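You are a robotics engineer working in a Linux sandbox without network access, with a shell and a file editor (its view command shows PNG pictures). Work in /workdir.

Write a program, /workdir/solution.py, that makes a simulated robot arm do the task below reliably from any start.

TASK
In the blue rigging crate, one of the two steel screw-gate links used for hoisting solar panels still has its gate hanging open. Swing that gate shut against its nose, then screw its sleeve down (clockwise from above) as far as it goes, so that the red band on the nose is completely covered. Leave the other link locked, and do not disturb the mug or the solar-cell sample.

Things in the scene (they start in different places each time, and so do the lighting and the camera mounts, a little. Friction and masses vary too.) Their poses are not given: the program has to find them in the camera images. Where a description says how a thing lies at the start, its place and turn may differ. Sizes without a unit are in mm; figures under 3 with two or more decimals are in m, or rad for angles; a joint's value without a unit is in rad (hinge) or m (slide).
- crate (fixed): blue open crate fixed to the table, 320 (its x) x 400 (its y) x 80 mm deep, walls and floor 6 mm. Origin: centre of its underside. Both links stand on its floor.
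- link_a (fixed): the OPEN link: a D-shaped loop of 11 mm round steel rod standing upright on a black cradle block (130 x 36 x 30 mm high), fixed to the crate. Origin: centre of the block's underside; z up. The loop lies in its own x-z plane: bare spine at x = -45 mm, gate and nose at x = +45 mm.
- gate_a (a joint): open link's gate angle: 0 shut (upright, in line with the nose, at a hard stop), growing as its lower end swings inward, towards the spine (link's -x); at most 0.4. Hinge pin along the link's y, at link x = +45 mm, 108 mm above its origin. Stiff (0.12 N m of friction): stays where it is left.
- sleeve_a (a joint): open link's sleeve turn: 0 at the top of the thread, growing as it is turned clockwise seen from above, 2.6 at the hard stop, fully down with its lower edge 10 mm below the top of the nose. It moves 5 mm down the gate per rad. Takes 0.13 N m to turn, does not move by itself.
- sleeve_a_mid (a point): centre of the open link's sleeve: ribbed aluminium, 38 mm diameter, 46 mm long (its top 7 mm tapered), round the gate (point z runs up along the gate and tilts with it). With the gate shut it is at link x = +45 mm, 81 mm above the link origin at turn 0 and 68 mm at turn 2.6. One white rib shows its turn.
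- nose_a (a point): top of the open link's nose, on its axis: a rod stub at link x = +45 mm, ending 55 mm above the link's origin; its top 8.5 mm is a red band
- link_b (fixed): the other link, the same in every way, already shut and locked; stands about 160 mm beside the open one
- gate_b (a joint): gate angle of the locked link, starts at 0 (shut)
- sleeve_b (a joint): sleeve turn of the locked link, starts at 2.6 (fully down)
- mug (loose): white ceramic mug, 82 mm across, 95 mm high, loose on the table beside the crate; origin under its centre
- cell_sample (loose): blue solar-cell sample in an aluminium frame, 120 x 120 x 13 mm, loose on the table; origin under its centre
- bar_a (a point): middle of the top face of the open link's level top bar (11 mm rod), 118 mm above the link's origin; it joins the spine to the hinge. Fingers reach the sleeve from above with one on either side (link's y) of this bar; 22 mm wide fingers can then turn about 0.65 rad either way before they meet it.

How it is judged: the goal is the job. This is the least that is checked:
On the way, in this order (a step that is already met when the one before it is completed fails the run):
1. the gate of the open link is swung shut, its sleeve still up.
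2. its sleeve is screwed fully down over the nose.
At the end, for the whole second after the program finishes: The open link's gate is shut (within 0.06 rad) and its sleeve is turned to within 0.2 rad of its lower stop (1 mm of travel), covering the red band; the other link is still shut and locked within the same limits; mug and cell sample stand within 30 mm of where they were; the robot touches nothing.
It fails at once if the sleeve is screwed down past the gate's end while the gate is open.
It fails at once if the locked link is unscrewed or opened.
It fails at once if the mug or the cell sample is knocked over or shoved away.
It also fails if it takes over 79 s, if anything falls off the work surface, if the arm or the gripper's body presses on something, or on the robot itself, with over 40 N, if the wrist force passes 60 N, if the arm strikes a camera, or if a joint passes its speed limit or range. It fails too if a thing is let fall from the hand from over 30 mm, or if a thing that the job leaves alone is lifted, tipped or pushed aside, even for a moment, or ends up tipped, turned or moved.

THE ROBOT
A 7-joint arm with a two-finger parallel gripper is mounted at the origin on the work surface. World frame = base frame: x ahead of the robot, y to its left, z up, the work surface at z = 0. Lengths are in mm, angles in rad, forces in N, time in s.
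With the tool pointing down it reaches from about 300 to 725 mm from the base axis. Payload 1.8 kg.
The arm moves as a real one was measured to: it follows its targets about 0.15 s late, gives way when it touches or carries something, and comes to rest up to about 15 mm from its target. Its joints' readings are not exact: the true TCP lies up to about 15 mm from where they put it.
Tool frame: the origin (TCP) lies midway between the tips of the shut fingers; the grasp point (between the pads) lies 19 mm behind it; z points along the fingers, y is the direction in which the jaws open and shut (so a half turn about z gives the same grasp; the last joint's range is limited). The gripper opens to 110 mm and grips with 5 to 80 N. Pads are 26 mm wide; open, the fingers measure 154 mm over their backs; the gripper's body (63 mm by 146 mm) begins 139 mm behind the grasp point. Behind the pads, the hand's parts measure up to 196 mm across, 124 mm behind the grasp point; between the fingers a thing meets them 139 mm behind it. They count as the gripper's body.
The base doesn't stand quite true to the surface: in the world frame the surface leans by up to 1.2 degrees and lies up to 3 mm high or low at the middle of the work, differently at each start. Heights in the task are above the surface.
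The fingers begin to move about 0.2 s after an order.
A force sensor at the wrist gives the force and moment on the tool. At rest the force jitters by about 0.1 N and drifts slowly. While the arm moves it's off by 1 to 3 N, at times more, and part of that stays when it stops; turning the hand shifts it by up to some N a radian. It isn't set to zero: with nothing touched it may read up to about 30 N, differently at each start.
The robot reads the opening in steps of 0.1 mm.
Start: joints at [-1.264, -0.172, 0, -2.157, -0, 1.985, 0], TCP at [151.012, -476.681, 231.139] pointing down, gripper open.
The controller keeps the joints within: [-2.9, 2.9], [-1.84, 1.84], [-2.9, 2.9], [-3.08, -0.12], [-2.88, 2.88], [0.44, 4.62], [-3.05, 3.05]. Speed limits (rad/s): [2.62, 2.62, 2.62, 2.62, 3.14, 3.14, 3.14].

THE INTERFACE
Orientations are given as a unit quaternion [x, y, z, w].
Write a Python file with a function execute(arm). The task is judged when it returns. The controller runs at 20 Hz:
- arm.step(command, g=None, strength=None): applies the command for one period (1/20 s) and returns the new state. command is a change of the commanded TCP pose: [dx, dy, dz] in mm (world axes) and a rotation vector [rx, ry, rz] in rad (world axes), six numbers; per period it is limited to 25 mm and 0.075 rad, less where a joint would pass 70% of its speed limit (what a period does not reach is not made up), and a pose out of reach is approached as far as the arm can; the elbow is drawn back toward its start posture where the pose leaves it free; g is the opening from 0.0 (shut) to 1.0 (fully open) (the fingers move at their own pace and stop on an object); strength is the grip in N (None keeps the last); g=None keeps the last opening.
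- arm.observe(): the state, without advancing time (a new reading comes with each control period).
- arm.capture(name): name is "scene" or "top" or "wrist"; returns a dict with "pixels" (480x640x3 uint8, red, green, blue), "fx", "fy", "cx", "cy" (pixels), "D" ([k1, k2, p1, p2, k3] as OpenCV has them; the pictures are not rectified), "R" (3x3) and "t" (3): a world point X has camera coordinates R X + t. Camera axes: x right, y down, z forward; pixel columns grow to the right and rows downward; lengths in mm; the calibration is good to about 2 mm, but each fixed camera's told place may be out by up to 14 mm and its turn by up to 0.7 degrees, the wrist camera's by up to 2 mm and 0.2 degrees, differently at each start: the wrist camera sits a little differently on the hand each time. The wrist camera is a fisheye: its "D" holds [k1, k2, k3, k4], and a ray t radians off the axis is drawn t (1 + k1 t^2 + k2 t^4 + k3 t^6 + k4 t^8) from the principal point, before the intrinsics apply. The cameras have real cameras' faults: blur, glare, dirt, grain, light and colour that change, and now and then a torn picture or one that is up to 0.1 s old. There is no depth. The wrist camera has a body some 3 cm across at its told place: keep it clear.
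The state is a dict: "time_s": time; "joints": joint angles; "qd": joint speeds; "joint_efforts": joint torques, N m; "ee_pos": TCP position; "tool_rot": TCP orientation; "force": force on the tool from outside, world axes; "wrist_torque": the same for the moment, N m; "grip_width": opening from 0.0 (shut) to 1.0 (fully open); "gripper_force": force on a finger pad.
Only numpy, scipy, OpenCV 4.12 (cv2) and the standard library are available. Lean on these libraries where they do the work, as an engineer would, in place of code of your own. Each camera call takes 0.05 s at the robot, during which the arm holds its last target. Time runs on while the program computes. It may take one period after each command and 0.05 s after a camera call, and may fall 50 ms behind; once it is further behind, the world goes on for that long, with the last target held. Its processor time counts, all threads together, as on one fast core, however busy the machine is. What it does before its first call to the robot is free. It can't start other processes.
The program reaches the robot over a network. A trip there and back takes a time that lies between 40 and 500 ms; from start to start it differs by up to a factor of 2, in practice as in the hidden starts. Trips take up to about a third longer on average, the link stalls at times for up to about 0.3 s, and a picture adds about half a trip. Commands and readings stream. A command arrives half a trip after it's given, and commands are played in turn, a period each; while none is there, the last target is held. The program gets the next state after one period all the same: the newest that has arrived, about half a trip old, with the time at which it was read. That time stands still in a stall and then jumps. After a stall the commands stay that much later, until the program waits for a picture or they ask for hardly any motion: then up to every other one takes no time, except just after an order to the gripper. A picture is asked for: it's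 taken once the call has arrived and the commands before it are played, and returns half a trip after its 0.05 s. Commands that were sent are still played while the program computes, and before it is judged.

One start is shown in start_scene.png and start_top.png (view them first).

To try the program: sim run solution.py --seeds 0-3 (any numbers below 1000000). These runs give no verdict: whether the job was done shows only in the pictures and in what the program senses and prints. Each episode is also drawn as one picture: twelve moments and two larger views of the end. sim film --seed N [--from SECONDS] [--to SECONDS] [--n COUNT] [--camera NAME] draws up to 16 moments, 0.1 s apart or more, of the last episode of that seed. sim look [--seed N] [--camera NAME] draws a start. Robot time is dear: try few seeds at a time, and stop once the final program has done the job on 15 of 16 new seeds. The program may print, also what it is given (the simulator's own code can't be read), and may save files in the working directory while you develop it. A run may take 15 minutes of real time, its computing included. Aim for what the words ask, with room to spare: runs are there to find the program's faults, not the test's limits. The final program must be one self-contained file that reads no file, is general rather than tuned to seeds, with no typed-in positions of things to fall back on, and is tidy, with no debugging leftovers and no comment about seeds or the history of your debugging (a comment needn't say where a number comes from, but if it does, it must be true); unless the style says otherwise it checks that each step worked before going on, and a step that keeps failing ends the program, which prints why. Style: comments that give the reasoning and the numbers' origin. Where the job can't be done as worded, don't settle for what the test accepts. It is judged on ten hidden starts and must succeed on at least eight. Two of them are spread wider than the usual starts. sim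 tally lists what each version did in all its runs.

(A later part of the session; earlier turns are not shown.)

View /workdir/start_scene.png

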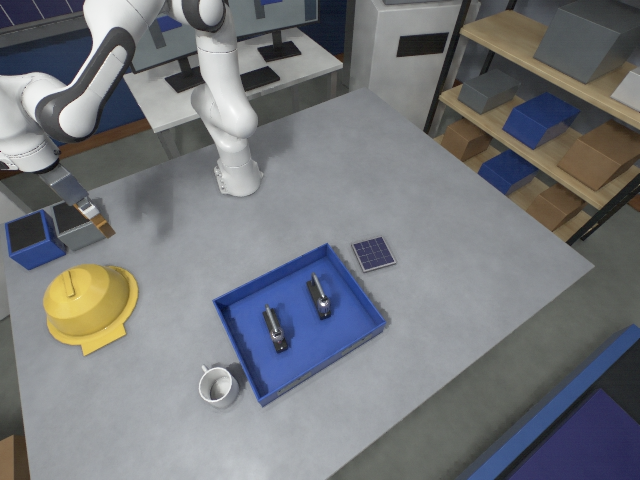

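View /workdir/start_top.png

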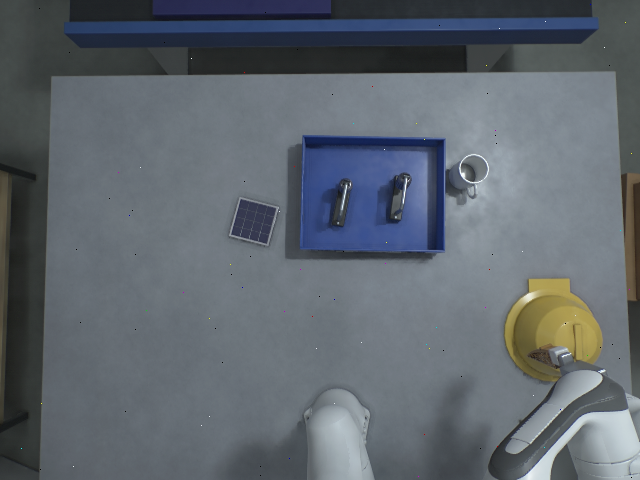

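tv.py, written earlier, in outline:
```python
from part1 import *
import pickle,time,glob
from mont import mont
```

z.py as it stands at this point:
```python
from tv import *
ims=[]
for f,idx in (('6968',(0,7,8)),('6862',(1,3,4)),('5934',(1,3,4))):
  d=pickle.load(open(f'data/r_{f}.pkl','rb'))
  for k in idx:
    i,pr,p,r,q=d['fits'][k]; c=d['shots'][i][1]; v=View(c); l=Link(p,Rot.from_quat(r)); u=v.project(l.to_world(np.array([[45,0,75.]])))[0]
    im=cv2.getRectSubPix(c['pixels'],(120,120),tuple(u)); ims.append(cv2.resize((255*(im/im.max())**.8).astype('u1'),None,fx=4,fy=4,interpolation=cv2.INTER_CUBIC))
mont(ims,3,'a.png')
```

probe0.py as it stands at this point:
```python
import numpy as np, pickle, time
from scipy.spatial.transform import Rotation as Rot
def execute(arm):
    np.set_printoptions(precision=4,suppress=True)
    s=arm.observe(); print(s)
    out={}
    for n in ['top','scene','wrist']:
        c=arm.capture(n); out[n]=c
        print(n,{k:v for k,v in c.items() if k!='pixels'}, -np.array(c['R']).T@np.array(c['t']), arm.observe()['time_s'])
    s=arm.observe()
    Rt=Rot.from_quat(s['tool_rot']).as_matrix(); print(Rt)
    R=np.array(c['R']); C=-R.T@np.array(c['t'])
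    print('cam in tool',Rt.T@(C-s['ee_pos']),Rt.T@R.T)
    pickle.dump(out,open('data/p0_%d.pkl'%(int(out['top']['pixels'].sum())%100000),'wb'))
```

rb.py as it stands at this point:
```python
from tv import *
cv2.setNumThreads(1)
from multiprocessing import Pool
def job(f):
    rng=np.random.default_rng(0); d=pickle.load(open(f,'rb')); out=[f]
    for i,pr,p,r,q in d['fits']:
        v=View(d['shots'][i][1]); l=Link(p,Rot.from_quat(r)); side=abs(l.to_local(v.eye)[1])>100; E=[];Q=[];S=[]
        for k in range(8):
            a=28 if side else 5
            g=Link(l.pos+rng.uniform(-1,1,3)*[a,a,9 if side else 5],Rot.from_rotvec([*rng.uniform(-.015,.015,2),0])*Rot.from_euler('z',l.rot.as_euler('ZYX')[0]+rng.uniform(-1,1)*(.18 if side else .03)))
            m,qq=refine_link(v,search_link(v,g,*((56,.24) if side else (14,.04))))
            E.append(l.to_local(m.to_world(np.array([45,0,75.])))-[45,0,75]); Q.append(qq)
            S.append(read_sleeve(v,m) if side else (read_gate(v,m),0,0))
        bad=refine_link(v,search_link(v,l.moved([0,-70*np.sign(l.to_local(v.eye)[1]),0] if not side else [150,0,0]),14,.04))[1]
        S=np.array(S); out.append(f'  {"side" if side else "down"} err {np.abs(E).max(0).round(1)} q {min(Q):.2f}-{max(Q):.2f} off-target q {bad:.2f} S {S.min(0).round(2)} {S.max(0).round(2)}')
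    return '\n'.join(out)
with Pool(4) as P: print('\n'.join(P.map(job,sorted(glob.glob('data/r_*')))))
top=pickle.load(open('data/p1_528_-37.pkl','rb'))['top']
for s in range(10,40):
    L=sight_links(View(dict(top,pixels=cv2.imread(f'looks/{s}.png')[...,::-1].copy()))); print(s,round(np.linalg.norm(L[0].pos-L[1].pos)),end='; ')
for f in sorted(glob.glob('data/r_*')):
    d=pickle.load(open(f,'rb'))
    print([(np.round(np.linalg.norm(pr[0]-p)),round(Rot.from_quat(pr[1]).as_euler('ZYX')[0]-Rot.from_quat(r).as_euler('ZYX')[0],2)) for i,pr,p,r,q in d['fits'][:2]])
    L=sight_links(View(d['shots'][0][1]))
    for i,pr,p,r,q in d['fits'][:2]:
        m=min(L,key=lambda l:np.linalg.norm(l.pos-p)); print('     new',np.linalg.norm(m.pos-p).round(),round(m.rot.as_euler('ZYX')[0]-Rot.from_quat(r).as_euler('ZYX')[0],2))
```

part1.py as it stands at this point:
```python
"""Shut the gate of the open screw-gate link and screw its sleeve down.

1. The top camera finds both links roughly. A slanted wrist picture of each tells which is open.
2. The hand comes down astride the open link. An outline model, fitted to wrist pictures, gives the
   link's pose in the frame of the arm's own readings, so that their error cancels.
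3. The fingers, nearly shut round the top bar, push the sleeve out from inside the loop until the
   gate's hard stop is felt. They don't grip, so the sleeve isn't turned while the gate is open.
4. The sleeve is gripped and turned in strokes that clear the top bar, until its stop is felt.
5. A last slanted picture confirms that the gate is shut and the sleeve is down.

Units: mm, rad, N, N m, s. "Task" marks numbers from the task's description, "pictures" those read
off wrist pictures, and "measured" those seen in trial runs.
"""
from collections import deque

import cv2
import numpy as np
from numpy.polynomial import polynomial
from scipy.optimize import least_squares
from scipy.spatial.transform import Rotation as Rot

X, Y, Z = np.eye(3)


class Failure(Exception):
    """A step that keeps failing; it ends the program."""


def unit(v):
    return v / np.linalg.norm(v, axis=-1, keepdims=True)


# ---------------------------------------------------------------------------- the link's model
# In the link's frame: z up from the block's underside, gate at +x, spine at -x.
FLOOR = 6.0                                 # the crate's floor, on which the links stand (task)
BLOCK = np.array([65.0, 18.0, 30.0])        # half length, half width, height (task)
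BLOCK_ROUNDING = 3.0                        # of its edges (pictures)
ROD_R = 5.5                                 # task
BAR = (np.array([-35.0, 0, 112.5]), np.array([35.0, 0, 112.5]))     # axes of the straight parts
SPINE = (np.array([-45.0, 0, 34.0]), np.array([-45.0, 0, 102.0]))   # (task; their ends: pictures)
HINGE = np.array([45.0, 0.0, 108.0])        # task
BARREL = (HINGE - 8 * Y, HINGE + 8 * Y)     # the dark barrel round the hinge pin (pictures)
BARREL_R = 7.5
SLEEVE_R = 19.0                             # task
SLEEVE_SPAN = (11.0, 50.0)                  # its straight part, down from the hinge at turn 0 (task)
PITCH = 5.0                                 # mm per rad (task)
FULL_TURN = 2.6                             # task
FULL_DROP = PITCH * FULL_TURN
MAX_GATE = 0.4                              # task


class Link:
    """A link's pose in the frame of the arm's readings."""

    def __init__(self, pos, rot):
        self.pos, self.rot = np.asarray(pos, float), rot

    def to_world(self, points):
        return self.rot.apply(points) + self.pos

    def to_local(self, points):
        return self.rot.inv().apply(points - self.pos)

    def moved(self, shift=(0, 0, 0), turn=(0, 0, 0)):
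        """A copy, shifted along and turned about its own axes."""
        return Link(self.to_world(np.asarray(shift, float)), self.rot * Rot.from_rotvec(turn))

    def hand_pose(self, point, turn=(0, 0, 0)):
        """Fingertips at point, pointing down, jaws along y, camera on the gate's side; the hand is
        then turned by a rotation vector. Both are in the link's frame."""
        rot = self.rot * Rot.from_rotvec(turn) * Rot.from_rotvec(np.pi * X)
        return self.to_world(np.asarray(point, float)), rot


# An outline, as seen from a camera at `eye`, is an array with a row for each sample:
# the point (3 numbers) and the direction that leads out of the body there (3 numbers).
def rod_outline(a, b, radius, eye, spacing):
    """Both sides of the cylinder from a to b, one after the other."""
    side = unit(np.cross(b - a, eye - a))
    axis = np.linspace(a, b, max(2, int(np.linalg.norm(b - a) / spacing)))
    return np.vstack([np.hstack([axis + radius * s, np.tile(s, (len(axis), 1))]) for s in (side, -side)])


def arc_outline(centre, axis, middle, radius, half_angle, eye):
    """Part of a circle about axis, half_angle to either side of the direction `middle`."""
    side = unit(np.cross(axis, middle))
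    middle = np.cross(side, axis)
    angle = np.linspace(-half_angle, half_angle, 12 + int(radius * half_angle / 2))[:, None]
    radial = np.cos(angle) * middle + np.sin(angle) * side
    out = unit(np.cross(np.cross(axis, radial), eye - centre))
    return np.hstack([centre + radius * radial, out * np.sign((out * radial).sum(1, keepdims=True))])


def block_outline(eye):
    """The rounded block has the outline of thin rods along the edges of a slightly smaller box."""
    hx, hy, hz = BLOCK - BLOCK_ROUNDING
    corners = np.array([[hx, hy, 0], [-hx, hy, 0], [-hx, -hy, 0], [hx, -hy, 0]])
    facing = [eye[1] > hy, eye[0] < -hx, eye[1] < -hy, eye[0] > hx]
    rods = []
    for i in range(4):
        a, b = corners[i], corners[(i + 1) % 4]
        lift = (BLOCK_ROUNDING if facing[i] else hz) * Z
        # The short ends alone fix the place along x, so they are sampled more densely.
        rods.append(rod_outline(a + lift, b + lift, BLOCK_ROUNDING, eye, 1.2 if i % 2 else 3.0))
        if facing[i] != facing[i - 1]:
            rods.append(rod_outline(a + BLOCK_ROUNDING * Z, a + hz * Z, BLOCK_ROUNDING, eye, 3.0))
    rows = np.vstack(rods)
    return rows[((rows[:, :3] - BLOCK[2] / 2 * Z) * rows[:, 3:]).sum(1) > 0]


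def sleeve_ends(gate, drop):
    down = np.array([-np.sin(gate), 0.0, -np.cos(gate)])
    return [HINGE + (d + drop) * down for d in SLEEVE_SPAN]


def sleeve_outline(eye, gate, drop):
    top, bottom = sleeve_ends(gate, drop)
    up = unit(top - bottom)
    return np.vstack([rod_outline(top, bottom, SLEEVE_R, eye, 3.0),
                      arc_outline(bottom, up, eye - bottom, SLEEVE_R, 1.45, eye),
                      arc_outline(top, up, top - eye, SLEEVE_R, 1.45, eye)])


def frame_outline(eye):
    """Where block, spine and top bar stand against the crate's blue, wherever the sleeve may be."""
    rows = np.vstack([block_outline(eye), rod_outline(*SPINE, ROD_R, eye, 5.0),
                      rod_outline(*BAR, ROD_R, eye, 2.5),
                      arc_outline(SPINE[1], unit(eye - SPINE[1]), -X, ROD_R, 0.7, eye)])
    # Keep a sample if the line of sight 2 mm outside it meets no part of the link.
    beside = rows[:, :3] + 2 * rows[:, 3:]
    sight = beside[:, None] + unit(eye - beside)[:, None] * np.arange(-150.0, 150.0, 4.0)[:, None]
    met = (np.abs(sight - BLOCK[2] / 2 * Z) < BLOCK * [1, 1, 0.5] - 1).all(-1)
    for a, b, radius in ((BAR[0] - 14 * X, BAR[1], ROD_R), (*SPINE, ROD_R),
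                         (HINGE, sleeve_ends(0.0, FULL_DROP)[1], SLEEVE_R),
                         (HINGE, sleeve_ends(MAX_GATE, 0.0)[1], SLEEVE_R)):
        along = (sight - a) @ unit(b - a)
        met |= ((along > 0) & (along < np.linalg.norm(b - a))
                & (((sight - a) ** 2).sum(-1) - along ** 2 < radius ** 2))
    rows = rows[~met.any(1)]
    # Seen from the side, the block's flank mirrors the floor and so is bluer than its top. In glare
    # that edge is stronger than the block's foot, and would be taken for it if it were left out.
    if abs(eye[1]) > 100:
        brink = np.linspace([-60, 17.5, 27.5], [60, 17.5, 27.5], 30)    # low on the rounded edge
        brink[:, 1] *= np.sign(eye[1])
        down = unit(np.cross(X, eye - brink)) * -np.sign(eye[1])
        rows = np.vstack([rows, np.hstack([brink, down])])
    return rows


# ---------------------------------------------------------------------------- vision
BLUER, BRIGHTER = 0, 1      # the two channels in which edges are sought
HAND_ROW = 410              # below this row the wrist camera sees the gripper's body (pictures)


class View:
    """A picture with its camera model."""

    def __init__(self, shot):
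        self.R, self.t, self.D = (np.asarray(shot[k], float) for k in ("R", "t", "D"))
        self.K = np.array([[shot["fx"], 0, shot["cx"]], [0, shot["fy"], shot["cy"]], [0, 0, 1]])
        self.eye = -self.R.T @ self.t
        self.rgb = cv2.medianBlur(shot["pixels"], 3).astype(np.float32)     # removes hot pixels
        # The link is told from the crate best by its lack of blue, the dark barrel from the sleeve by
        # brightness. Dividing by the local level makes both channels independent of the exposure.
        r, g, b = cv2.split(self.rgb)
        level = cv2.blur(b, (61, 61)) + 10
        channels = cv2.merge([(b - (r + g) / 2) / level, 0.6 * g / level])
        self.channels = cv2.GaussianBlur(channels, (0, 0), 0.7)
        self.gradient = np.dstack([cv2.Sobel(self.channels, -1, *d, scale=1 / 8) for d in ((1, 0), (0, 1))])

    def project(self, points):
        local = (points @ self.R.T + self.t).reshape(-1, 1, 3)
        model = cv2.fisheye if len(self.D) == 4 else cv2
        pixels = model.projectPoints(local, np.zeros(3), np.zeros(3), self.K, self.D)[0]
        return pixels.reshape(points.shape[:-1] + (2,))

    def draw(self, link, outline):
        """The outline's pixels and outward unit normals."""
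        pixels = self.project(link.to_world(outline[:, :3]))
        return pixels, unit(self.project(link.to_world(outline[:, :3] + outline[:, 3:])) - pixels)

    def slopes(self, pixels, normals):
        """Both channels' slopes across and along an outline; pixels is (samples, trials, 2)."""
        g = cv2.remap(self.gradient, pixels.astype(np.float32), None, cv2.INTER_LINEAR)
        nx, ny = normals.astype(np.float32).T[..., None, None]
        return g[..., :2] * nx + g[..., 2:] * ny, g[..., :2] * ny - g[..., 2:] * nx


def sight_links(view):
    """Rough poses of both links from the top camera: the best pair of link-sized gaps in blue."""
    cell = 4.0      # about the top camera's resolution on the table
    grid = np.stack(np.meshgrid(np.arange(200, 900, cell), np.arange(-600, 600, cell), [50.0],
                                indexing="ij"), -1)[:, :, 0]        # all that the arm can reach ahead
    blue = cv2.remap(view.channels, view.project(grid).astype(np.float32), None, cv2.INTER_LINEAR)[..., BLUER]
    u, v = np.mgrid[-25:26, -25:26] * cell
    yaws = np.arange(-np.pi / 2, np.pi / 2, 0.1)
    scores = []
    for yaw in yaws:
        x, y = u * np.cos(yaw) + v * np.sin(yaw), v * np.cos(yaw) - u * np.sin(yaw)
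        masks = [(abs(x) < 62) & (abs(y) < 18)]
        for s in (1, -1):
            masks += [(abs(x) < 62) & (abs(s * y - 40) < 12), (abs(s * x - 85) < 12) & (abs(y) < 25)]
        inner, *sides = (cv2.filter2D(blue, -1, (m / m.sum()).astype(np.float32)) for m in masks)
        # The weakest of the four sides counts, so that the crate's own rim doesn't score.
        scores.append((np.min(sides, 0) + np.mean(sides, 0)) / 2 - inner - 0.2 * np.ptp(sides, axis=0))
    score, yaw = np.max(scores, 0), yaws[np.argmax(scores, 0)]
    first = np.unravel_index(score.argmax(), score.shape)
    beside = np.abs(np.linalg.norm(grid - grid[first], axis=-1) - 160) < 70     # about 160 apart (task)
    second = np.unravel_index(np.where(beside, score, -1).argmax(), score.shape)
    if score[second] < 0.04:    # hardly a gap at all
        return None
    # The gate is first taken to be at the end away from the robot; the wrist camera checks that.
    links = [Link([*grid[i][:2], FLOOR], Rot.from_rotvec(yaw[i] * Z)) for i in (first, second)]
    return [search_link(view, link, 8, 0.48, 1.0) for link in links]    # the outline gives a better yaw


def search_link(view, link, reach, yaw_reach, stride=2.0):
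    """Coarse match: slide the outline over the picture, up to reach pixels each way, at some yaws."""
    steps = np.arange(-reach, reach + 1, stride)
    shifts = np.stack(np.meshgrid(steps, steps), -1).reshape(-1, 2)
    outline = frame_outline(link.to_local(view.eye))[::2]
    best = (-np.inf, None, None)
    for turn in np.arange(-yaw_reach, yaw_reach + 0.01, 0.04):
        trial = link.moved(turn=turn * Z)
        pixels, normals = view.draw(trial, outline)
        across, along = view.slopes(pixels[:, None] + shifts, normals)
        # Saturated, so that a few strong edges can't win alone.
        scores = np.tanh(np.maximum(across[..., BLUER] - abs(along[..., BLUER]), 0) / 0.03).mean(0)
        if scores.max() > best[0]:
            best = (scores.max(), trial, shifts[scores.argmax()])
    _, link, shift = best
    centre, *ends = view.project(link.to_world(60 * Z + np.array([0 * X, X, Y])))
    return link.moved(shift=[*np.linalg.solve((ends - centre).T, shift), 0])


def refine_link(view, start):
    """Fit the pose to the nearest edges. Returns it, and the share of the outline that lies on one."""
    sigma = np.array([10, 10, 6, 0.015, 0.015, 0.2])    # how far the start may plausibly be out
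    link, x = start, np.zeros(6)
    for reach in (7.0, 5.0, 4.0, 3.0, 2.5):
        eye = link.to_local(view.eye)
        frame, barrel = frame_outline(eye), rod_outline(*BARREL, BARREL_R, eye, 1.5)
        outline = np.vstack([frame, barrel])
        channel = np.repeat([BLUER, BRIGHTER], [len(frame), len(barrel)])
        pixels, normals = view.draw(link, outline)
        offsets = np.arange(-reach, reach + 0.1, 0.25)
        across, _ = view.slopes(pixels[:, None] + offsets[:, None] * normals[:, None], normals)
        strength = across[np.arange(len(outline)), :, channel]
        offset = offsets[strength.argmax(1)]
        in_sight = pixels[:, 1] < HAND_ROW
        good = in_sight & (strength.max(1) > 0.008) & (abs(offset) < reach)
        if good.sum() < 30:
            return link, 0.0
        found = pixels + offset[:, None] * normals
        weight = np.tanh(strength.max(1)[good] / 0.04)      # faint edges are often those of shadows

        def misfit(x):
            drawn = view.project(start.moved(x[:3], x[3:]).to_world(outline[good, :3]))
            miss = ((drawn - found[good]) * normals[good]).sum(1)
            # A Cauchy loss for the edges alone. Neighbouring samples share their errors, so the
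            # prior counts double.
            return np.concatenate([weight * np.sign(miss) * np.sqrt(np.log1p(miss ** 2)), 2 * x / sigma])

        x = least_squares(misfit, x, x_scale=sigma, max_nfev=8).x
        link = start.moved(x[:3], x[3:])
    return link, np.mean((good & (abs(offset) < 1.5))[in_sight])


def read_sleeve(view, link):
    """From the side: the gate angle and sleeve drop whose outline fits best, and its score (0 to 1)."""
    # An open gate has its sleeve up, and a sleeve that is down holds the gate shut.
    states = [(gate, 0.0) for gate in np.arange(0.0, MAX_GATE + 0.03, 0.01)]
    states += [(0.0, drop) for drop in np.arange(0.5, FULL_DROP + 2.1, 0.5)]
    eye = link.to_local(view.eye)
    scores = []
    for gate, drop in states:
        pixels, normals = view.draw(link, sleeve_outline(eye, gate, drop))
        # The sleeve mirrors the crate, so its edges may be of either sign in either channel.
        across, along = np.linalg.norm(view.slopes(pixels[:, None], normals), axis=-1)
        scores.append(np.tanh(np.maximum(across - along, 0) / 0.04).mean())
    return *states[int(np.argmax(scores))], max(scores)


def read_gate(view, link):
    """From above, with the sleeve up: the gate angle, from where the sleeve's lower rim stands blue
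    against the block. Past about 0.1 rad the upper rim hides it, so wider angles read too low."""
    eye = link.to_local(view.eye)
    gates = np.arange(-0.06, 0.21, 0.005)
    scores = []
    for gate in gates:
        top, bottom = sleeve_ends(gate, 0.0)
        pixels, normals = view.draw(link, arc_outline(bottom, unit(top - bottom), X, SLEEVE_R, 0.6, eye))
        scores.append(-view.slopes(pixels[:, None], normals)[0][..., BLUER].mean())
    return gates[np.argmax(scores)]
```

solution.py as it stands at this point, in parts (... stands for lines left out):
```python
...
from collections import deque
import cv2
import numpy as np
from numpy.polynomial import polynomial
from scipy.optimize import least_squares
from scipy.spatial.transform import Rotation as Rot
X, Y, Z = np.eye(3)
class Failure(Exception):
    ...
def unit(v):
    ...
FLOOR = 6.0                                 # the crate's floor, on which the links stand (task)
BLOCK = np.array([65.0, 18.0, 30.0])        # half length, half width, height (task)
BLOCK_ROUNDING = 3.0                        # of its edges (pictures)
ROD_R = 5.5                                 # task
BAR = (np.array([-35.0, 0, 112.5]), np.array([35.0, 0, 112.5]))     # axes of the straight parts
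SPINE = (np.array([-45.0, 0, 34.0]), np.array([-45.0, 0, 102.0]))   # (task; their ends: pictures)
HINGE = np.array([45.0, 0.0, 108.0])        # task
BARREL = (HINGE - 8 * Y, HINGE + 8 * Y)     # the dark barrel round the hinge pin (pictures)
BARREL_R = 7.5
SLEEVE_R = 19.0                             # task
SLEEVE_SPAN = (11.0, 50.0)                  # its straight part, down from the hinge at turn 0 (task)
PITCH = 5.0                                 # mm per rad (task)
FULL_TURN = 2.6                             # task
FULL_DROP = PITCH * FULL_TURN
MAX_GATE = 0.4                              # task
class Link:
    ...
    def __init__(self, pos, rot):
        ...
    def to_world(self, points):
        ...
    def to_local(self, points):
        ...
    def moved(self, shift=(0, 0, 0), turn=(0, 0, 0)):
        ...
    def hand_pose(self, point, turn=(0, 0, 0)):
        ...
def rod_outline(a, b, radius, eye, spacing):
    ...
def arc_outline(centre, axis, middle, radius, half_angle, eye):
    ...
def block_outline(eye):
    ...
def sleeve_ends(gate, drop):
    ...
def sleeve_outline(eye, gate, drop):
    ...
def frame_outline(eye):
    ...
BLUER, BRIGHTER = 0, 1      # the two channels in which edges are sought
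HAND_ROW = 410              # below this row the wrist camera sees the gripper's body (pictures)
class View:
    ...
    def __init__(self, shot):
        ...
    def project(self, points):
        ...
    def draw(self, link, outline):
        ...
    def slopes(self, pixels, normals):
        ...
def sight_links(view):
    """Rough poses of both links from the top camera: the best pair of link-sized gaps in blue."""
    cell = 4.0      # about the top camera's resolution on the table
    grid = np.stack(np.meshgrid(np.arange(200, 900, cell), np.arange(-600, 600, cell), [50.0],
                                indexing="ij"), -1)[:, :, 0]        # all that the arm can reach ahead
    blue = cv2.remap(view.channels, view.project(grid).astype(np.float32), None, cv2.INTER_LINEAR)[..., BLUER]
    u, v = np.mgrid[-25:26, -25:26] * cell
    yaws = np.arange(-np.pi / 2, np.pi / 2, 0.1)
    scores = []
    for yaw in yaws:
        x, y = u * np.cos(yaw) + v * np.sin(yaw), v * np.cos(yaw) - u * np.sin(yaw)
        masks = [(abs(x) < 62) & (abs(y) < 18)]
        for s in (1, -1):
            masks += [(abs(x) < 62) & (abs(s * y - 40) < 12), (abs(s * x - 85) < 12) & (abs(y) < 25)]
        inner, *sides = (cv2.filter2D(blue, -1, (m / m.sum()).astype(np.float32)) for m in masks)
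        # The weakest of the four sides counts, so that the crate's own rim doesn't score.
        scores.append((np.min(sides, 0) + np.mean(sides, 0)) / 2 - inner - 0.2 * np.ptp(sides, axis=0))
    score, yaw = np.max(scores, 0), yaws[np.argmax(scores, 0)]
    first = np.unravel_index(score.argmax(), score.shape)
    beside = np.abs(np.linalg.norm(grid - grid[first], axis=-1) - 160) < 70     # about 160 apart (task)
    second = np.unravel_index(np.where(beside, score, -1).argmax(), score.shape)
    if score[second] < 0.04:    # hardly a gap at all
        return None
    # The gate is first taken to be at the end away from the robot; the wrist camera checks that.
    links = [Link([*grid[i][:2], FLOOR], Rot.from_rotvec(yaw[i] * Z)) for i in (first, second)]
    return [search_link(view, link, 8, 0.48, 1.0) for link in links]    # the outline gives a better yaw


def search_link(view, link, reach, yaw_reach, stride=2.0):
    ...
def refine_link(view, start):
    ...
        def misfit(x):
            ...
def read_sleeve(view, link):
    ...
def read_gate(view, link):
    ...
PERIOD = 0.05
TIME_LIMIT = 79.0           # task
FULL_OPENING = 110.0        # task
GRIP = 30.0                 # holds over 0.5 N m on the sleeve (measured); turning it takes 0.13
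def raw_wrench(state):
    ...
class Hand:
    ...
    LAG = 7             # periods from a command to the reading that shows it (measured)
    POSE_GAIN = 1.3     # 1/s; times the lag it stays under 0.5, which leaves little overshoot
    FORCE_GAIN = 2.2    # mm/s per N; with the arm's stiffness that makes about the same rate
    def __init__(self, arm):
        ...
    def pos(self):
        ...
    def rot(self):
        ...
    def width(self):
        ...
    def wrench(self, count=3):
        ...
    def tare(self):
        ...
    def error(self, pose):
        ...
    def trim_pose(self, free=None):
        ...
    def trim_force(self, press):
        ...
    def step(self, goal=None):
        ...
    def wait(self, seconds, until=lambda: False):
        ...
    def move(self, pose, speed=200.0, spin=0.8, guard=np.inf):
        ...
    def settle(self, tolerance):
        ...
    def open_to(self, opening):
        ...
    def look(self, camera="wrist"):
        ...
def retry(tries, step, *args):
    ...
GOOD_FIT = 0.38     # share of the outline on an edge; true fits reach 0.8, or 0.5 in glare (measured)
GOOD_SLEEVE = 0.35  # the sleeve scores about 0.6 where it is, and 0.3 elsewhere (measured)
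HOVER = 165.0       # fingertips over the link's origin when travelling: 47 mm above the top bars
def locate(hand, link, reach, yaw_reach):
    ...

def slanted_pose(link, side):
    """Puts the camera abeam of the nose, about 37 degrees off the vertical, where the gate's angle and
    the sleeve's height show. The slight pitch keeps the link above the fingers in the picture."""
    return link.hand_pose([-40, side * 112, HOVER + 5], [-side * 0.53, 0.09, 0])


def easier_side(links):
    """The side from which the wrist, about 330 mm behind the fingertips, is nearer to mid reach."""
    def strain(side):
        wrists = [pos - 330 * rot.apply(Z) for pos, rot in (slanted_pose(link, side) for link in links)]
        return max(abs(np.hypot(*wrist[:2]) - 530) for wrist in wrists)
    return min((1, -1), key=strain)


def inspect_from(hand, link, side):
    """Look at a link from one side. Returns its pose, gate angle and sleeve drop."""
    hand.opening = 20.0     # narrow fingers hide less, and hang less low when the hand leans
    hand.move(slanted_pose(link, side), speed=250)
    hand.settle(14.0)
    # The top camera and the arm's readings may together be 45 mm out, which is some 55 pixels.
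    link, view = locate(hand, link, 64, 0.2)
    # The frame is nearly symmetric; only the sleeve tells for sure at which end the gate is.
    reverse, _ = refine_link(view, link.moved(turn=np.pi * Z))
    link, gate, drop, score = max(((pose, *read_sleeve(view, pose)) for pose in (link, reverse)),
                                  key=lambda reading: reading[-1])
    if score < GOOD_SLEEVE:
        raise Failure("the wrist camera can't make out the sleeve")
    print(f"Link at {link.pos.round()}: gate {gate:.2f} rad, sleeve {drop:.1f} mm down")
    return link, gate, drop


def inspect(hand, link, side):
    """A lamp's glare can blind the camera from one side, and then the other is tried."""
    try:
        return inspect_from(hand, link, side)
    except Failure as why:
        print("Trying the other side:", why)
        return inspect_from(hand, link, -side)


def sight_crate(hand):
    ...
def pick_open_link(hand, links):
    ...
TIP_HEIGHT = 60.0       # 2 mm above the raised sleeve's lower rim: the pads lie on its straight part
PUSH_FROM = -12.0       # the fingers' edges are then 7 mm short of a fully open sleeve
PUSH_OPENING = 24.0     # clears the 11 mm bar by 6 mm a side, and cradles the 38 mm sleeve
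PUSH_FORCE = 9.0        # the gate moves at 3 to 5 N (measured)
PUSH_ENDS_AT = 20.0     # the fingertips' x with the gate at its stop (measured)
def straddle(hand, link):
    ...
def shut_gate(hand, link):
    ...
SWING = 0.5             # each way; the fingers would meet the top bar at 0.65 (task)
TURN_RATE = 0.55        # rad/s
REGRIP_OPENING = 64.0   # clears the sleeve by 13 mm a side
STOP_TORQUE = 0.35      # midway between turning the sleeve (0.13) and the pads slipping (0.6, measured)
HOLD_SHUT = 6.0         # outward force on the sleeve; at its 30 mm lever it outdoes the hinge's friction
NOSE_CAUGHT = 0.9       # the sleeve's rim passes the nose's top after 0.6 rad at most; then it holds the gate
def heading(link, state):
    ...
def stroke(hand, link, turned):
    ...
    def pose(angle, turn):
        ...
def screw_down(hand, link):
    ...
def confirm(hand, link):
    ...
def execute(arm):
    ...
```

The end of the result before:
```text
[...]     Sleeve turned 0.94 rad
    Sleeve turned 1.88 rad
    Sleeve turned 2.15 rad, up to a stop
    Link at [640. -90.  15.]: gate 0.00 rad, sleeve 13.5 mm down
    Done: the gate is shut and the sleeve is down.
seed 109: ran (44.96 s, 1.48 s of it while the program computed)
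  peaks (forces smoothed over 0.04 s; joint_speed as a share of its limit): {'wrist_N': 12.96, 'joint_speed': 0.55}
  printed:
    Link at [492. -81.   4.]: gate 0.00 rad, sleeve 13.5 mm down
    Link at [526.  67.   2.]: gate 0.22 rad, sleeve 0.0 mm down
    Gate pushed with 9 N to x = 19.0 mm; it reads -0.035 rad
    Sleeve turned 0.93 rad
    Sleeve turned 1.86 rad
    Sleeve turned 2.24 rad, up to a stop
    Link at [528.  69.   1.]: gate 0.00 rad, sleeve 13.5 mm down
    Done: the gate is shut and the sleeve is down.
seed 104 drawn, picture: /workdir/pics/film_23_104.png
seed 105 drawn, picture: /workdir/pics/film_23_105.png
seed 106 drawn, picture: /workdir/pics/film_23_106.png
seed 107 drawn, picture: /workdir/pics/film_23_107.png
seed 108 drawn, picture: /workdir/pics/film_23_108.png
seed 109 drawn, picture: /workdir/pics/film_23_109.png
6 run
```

```bash
cd /workdir; sim film --seed 103 --from 0.8 --to 5 --n 6 --camera scene; sim run solution.py --seeds 110-115; sim tally
```

```text
picture: /workdir/pics/part_0_103.png
seed 110: ran (45.9 s, 1.53 s of it while the program computed)
  peaks (forces smoothed over 0.04 s; joint_speed as a share of its limit): {'wrist_N': 12.26, 'joint_speed': 0.52}
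  printed:
    Link at [691. -41.  10.]: gate 0.00 rad, sleeve 12.0 mm down
    Link at [629. 119.  11.]: gate 0.27 rad, sleeve 0.0 mm down
    Gate pushed with 9 N to x = 20.7 mm; it reads -0.035 rad
    Sleeve turned 0.95 rad
    Sleeve turned 1.86 rad
    Sleeve turned 2.36 rad, up to a stop
    Link at [628. 120.  12.]: gate 0.00 rad, sleeve 11.5 mm down
    Done: the gate is shut and the sleeve is down.
seed 111: ran (23.35 s, 2.38 s of it while the program computed)
  peaks (forces smoothed over 0.04 s; joint_speed as a share of its limit): {'wrist_N': 33.39, 'joint_speed': 0.97}
  printed:
    Trying the other side: the wrist camera can't make out the link
    Trying again: the arm stays 103 mm from its goal
    Trying the other side: the wrist camera can't make out the link
    Stopped: the arm stays 102 mm from its goal
seed 112: ran (41.98 s, 1.52 s of it while the program computed)
  peaks (forces smoothed over 0.04 s; joint_speed as a share of its limit): {'wrist_N': 11.48, 'joint_speed': 0.6}
  printed:
    Link at [499. -14.   1.]: gate 0.00 rad, sleeve 12.5 mm down
    Link at [518. 147.  -1.]: gate 0.29 rad, sleeve 0.0 mm down
    Gate pushed with 9 N to x = 19.4 mm; it reads -0.005 rad
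    Sleeve turned 0.94 rad
    Sleeve turned 1.86 rad
    Sleeve turned 2.12 rad, up to a stop
    Link at [521. 146.   1.]: gate 0.00 rad, sleeve 11.0 mm down
    Done: the gate is shut and the sleeve is down.
seed 113: ran (45.19 s, 1.53 s of it while the program computed)
  peaks (forces smoothed over 0.04 s; joint_speed as a share of its limit): {'wrist_N': 13.9, 'joint_speed': 0.55}
  printed:
    Link at [ 593. -165.   13.]: gate 0.18 rad, sleeve 0.0 mm down
    Link at [544.  -5.  13.]: gate 0.00 rad, sleeve 13.0 mm down
    Gate pushed with 9 N to x = 18.2 mm; it reads -0.025 rad
    Sleeve turned 0.95 rad
    Sleeve turned 1.89 rad
    Sleeve turned 2.50 rad, up to a stop
    Link at [ 593. -165.   13.]: gate 0.00 rad, sleeve 14.0 mm down
    Done: the gate is shut and the sleeve is down.
seed 114: ran (42.56 s, 1.57 s of it while the program computed)
  peaks (forces smoothed over 0.04 s; joint_speed as a share of its limit): {'wrist_N': 12.71, 'joint_speed': 0.51}
  printed:
    Link at [ 449. -294.   10.]: gate 0.00 rad, sleeve 12.5 mm down
    Link at [ 439. -128.    8.]: gate 0.18 rad, sleeve 0.0 mm down
    Gate pushed with 9 N to x = 19.7 mm; it reads -0.020 rad
    Sleeve turned 0.97 rad
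    Sleeve turned 1.91 rad
    Sleeve turned 2.66 rad, up to a stop
    Link at [ 440. -126.    9.]: gate 0.00 rad, sleeve 13.5 mm down
    Done: the gate is shut and the sleeve is down.
seed 115: ran (43.96 s, 1.48 s of it while the program computed)
  peaks (forces smoothed over 0.04 s; joint_speed as a share of its limit): {'wrist_N': 12.83, 'joint_speed': 0.55}
  printed:
    Link at [ 614. -183.    8.]: gate 0.19 rad, sleeve 0.0 mm down
    Link at [565. -33.   6.]: gate 0.00 rad, sleeve 13.0 mm down
    Gate pushed with 9 N to x = 18.9 mm; it reads -0.035 rad
    Sleeve turned 0.95 rad
    Sleeve turned 1.88 rad
    Sleeve turned 2.42 rad, up to a stop
    Link at [ 614. -182.    9.]: gate 0.00 rad, sleeve 12.5 mm down
    Done: the gate is shut and the sleeve is down.
seed 110 drawn, picture: /workdir/pics/film_29_110.png
seed 111 drawn, picture: /workdir/pics/film_29_111.png
seed 112 drawn, picture: /workdir/pics/film_29_112.png
seed 113 drawn, picture: /workdir/pics/film_29_113.png
seed 114 drawn, picture: /workdir/pics/film_29_114.png
seed 115 drawn, picture: /workdir/pics/film_29_115.png
6 run
version 1, probe0.py: 3 runs, on seeds 0-2; peak wrist force 0 N, highest fall 0 mm, largest shift of a thing to be left alone 0 mm
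version 2, probe1.py: 2 runs, on seeds 1-2; peak wrist force 2 N, highest fall 0 mm, largest shift of a thing to be left alone 0 mm
version 3, dev.py: 1 runs, on seeds 1; peak wrist force 14 N, highest fall 0 mm, largest shift of a thing to be left alone 0 mm
version 4, dev.py: 3 runs, on seeds 11,13,26; peak wrist force 14 N, highest fall 0 mm, largest shift of a thing to be left alone 0 mm
version 5, dev.py: 4 runs, on seeds 2,13,28,39; peak wrist force 13 N, highest fall 0 mm, largest shift of a thing to be left alone 0 mm
version 6, solution.py as it stands: 16 runs, on seeds 100-115; peak wrist force 33 N, highest fall 0 mm, largest shift of a thing to be left alone 0 mm
```

View /workdir/pics/film_29_111.png

View /workdir/pics/part_0_103.png

```bash
cd /workdir; p=$(sim look --seed 111 --camera top | sed 's/picture: //'); cp $p looks/111.png; cat > z.py <<'E'
from tv import *
top=pickle.load(open('data/p1_528_-37.pkl','rb'))['top']
im=cv2.imread('looks/111.png')[...,::-1].copy(); v=View(dict(top,pixels=im))
for l in sight_links(v) or []:
    print(l.pos,l.rot.as_rotvec()); p=v.project(l.to_world(np.array([[-65,0,44.],[65,0,44]]))).round().astype(int); cv2.line(im,p[0],p[1],(255,0,0),1)
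cv2.imwrite('a.png',cv2.resize(im[...,::-1],None,fx=2,fy=2))
E
python3 z.py
```

View /workdir/a.png

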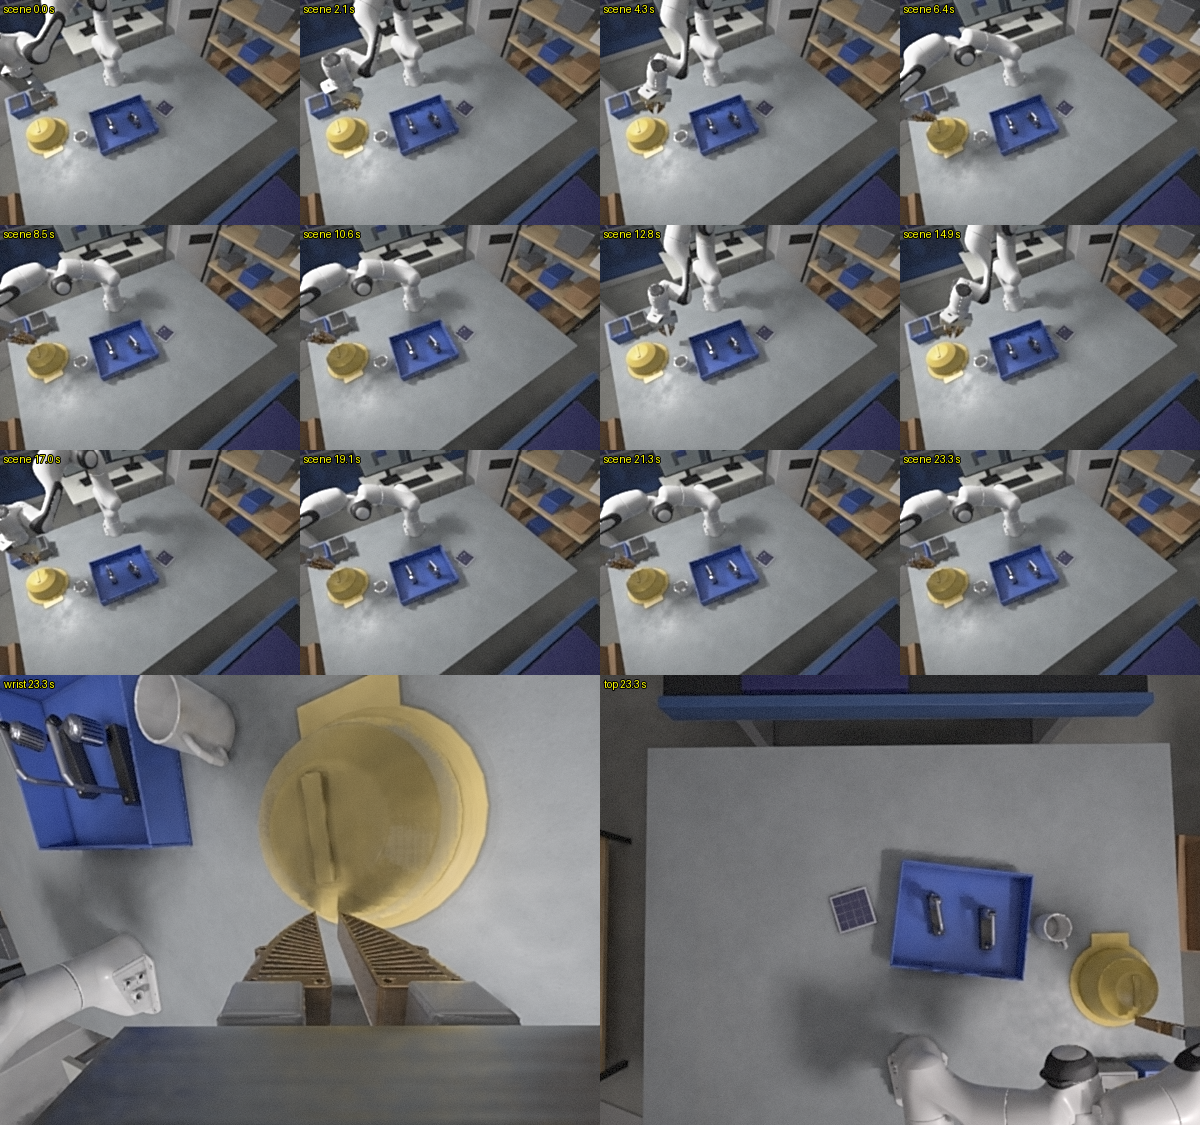

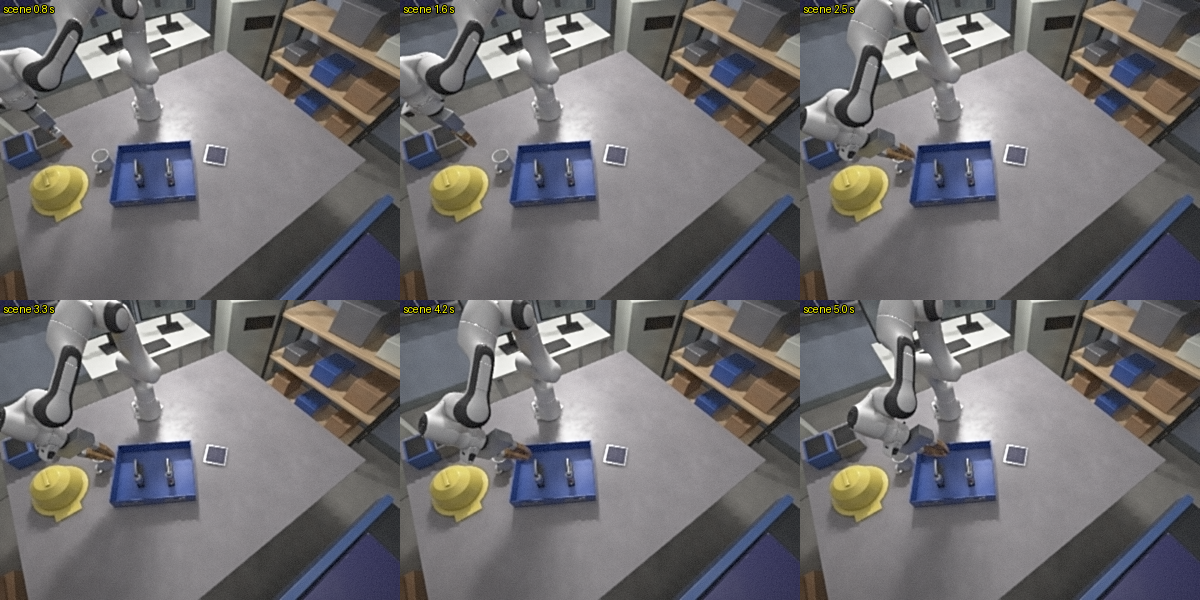

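```text
[438.663 -41.619   6.   ] [0.    0.    0.169]
[ 394.596 -196.385    6.   ] [ 0.     0.    -0.011]
```

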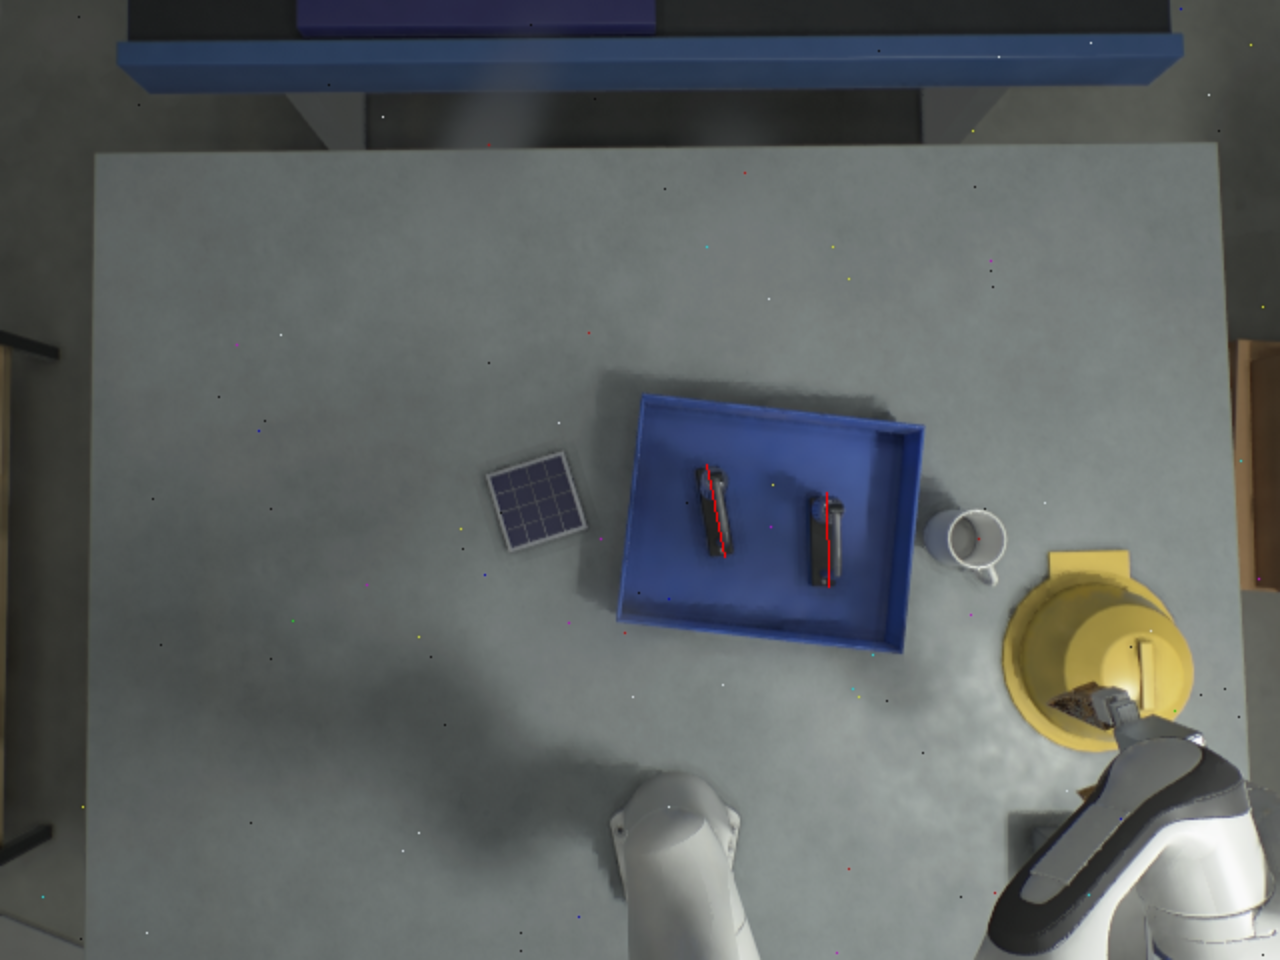

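```bash
cd /workdir; mkdir -p old; mv data/p0_* old/; sim run probe0.py --seeds 111 | head -2; mv data/p0_* data/top111.pkl
cat > z.py <<'E'
import pickle,glob,cv2,numpy as np
src=open('part1.py').read()
def variant(clamp):
    s=src.replace("    if score[second] < 0.04:","    far=(np.linalg.norm(grid-grid[first],axis=-1)>70)&(np.linalg.norm(grid-grid[second],axis=-1)>70)\n    return score[first],score[second],score[far].max(),grid[first][:2],grid[second][:2]\n    if score[second] < 0.04:")
    if clamp: s=s.replace("    u, v = np.mgrid","    blue=np.maximum(blue,0)\n    u, v = np.mgrid")
    g={}; exec(s,g); return g
top=pickle.load(open('data/top111.pkl','rb'))['top']
shots=[('111',top)]+[(f,pickle.load(open(f,'rb'))['shots'][0][1]) for f in glob.glob('data/r_*')]+[(s,dict(top,pixels=cv2.imread(f'looks/{s}.png')[...,::-1].copy())) for s in range(10,40)]
A,B=variant(0),variant(1)
for n,c in shots:
    a,b=(g['sight_links'](g['View'](c)) for g in (A,B)); print(n,np.round(a[:3],2),np.round(b[:3],2),*( (a[3:],b[3:]) if n=='111' else ()))
E
python3 z.py
```

```text
seed 111: ran (2.31 s)
  peaks (forces smoothed over 0.04 s; joint_speed as a share of its limit): {'wrist_N': 0.07, 'joint_speed': 0.0}
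111 [0.4  0.1  0.33] [0.33 0.3  0.11] (array([ 200., -600.]), array([ 344., -592.])) (array([444., -76.]), array([ 396., -228.]))
data/r_5934.pkl [0.36 0.31 0.27] [0.36 0.31 0.08]
data/r_7808.pkl [0.4  0.4  0.17] [0.4  0.4  0.15]
data/r_4222.pkl [0.26 0.21 0.13] [0.26 0.21 0.11]
data/r_3853.pkl [0.42 0.41 0.18] [0.42 0.41 0.16]
data/r_6968.pkl [0.33 0.29 0.16] [0.33 0.29 0.08]
data/r_7038.pkl [0.36 0.33 0.1 ] [0.36 0.33 0.09]
data/r_6862.pkl [0.31 0.29 0.16] [0.31 0.29 0.09]
10 [0.42 0.42 0.16] [0.42 0.42 0.16]
11 [0.31 0.29 0.09] [0.31 0.29 0.09]
12 [0.41 0.39 0.26] [0.41 0.39 0.12]
13 [0.34 0.29 0.09] [0.34 0.29 0.09]
14 [0.36 0.32 0.11] [0.36 0.32 0.11]
15 [0.39 0.36 0.11] [0.39 0.36 0.11]
16 [0.43 0.4  0.13] [0.43 0.4  0.13]
17 [0.42 0.37 0.12] [0.42 0.37 0.12]
18 [0.43 0.37 0.1 ] [0.43 0.37 0.1 ]
19 [0.36 0.35 0.22] [0.36 0.35 0.11]
20 [0.39 0.38 0.14] [0.39 0.38 0.14]
21 [0.39 0.3  0.12] [0.39 0.3  0.12]
22 [0.43 0.38 0.1 ] [0.43 0.38 0.1 ]
23 [0.4  0.36 0.1 ] [0.4  0.36 0.1 ]
24 [0.39 0.37 0.1 ] [0.38 0.36 0.1 ]
25 [0.35 0.35 0.12] [0.35 0.35 0.1 ]
26 [0.36 0.31 0.13] [0.36 0.31 0.08]
27 [0.42 0.32 0.15] [0.42 0.32 0.15]
28 [0.36 0.33 0.14] [0.36 0.33 0.09]
29 [0.38 0.37 0.14] [0.36 0.35 0.11]
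30 [0.39 0.34 0.14] [0.39 0.34 0.1 ]
31 [0.43 0.4  0.21] [0.43 0.4  0.11]
32 [0.35 0.34 0.14] [0.35 0.34 0.14]
33 [0.41 0.39 0.15] [0.41 0.39 0.15]
34 [0.43 0.39 0.19] [0.41 0.37 0.1 ]
35 [0.35 0.35 0.15] [0.35 0.35 0.15]
36 [0.41 0.36 0.1 ] [0.41 0.36 0.1 ]
37 [0.39 0.31 0.09] [0.39 0.31 0.09]
38 [0.36 0.31 0.12] [0.36 0.31 0.11]
39 [0.26 0.21 0.12] [0.26 0.21 0.11]
```

```bash
cd /workdir; python3 - <<'E'
def rep(a,b):
    global s
    assert s.count(a)==1,a
    s=s.replace(a,b)
s=open('part1.py').read()
rep("    u, v = np.mgrid","    blue = np.maximum(blue, 0)      # or yellow things would count as deeper gaps than grey ones\n    u, v = np.mgrid")
rep("        inner, *sides = (cv2.filter2D(blue, -1, (m / m.sum()).astype(np.float32)) for m in masks)","        inner, *sides = (cv2.filter2D(blue, -1, m / m.sum(), borderType=cv2.BORDER_CONSTANT) for m in masks)")
rep("    if score[second] < 0.04:    # hardly a gap at all\n","    if score[second] < 0.12:    # links score 0.2 to 0.4 (measured)\n")
rep("        masks = [(abs(x) < 62) & (abs(y) < 18)]\n","        masks = [(abs(x) < 62) & (abs(y) < 18)]     # the block, then a strip of floor on each side\n")
open('part1.py','w').write(s)
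s=open('part2.py').read()
i=s.index("def easier_side"); j=s.index("def inspect_from")
s=s[:i]+'''def wrist_reach(link, side):
    """How far from the base axis the slanted pose puts the wrist, about 330 mm behind the fingertips."""
    pos, rot = slanted_pose(link, side)
    return np.hypot(*(pos - 330 * rot.apply(Z))[:2])


def easier_side(links):
    """The side from which the arm stays nearer to the middle of its reach."""
    return min((1, -1), key=lambda side: max(abs(wrist_reach(link, side) - 530) for link in links))


'''+s[j:]
rep('''        print("Trying the other side:", why)
''','''        if not 300 < wrist_reach(link, -side) < 725:    # the arm's reach (task)
            raise
        print("Trying the other side:", why)
''')
open('part2.py','w').write(s)
E
cat part1.py part2.py > solution.py; awk 'length>110{print FILENAME": "FNR": "length}' solution.py
sed -i 's/score\[second\] < 0.04:/score[second] < 0.12:/g' z.py; python3 z.py | awk '{print $1,$2,$3,$4}' | tr '\n' ';'; echo; sim run solution.py --seeds 111,200-203 | grep -v drawn
```

```text
111 [0.33 0.3 0.09];data/r_5934.pkl [0.36 0.31 0.08];data/r_7808.pkl [0.4 0.4 0.15];data/r_4222.pkl [0.26 0.21 0.11];data/r_3853.pkl [0.42 0.41 0.16];data/r_6968.pkl [0.33 0.29 0.08];data/r_7038.pkl [0.36 0.33 0.09];data/r_6862.pkl [0.31 0.29 0.09];10 [0.42 0.42 0.16];11 [0.31 0.29 0.09];12 [0.41 0.39 0.12];13 [0.34 0.29 0.09];14 [0.36 0.32 0.11];15 [0.39 0.36 0.11];16 [0.43 0.4 0.13];17 [0.42 0.37 0.12];18 [0.43 0.37 0.1;19 [0.36 0.35 0.1;20 [0.39 0.38 0.14];21 [0.39 0.3 0.12];22 [0.43 0.38 0.1;23 [0.4 0.36 0.1;24 [0.38 0.36 0.1;25 [0.35 0.35 0.06];26 [0.36 0.31 0.08];27 [0.42 0.32 0.15];28 [0.36 0.33 0.09];29 [0.36 0.35 0.11];30 [0.39 0.34 0.1;31 [0.43 0.4 0.11];32 [0.35 0.34 0.14];33 [0.41 0.39 0.15];34 [0.41 0.37 0.1;35 [0.35 0.35 0.11];36 [0.41 0.36 0.1;37 [0.39 0.31 0.09];38 [0.36 0.31 0.11];39 [0.26 0.21 0.11];
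seed 111: ran (40.9 s, 1.53 s of it while the program computed)
  peaks (forces smoothed over 0.04 s; joint_speed as a share of its limit): {'wrist_N': 12.78, 'joint_speed': 0.48}
  printed:
    Link at [ 396. -226.    5.]: gate 0.00 rad, sleeve 14.0 mm down
    Link at [445. -72.   2.]: gate 0.25 rad, sleeve 0.0 mm down
    Gate pushed with 9 N to x = 20.7 mm; it reads -0.035 rad
    Sleeve turned 0.94 rad
    Sleeve turned 1.87 rad
    Sleeve turned 2.44 rad, up to a stop
    Link at [445. -71.   2.]: gate 0.00 rad, sleeve 12.5 mm down
    Done: the gate is shut and the sleeve is down.
seed 200: ran (48.05 s, 1.54 s of it while the program computed)
  peaks (forces smoothed over 0.04 s; joint_speed as a share of its limit): {'wrist_N': 11.62, 'joint_speed': 0.52}
  printed:
    Link at [555. -12.   3.]: gate 0.00 rad, sleeve 14.5 mm down
    Link at [544. 152.   2.]: gate 0.30 rad, sleeve 0.0 mm down
    Gate pushed with 9 N to x = 18.8 mm; it reads -0.030 rad
    Sleeve turned 0.89 rad
    Sleeve turned 1.79 rad
    Sleeve turned 2.27 rad, up to a stop
    Link at [545. 153.   3.]: gate 0.00 rad, sleeve 12.5 mm down
    Done: the gate is shut and the sleeve is down.
seed 201: ran (44.35 s, 1.56 s of it while the program computed)
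  peaks (forces smoothed over 0.04 s; joint_speed as a share of its limit): {'wrist_N': 11.38, 'joint_speed': 0.47}
  printed:
    Link at [ 598. -188.   -5.]: gate 0.00 rad, sleeve 13.5 mm down
    Link at [645. -38.  -2.]: gate 0.19 rad, sleeve 0.0 mm down
    Gate pushed with 9 N to x = 18.7 mm; it reads -0.035 rad
    Sleeve turned 0.93 rad
    Sleeve turned 1.87 rad
    Sleeve turned 2.22 rad, up to a stop
    Link at [646. -38.  -1.]: gate 0.00 rad, sleeve 13.5 mm down
    Done: the gate is shut and the sleeve is down.
seed 202: ran (44.05 s, 1.61 s of it while the program computed)
  peaks (forces smoothed over 0.04 s; joint_speed as a share of its limit): {'wrist_N': 11.44, 'joint_speed': 0.56}
  printed:
    Link at [ 538. -125.    7.]: gate 0.28 rad, sleeve 0.0 mm down
    Link at [552.  31.   6.]: gate 0.00 rad, sleeve 12.0 mm down
    Gate pushed with 9 N to x = 21.1 mm; it reads -0.025 rad
    Sleeve turned 0.93 rad
    Sleeve turned 1.86 rad
    Sleeve turned 2.34 rad, up to a stop
    Link at [ 539. -123.    7.]: gate 0.00 rad, sleeve 13.0 mm down
    Done: the gate is shut and the sleeve is down.
seed 203: ran (46.07 s, 1.43 s of it while the program computed)
  peaks (forces smoothed over 0.04 s; joint_speed as a share of its limit): {'wrist_N': 12.9, 'joint_speed': 0.46}
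  printed:
    Link at [666. -12.   4.]: gate 0.00 rad, sleeve 13.5 mm down
    Link at [640. 148.   1.]: gate 0.31 rad, sleeve 0.0 mm down
    Gate pushed with 9 N to x = 19.5 mm; it reads -0.025 rad
    Sleeve turned 0.92 rad
    Sleeve turned 1.84 rad
    Sleeve turned 2.53 rad, up to a stop
    Link at [640. 148.   2.]: gate 0.00 rad, sleeve 12.0 mm down
    Done: the gate is shut and the sleeve is down.
5 run
```

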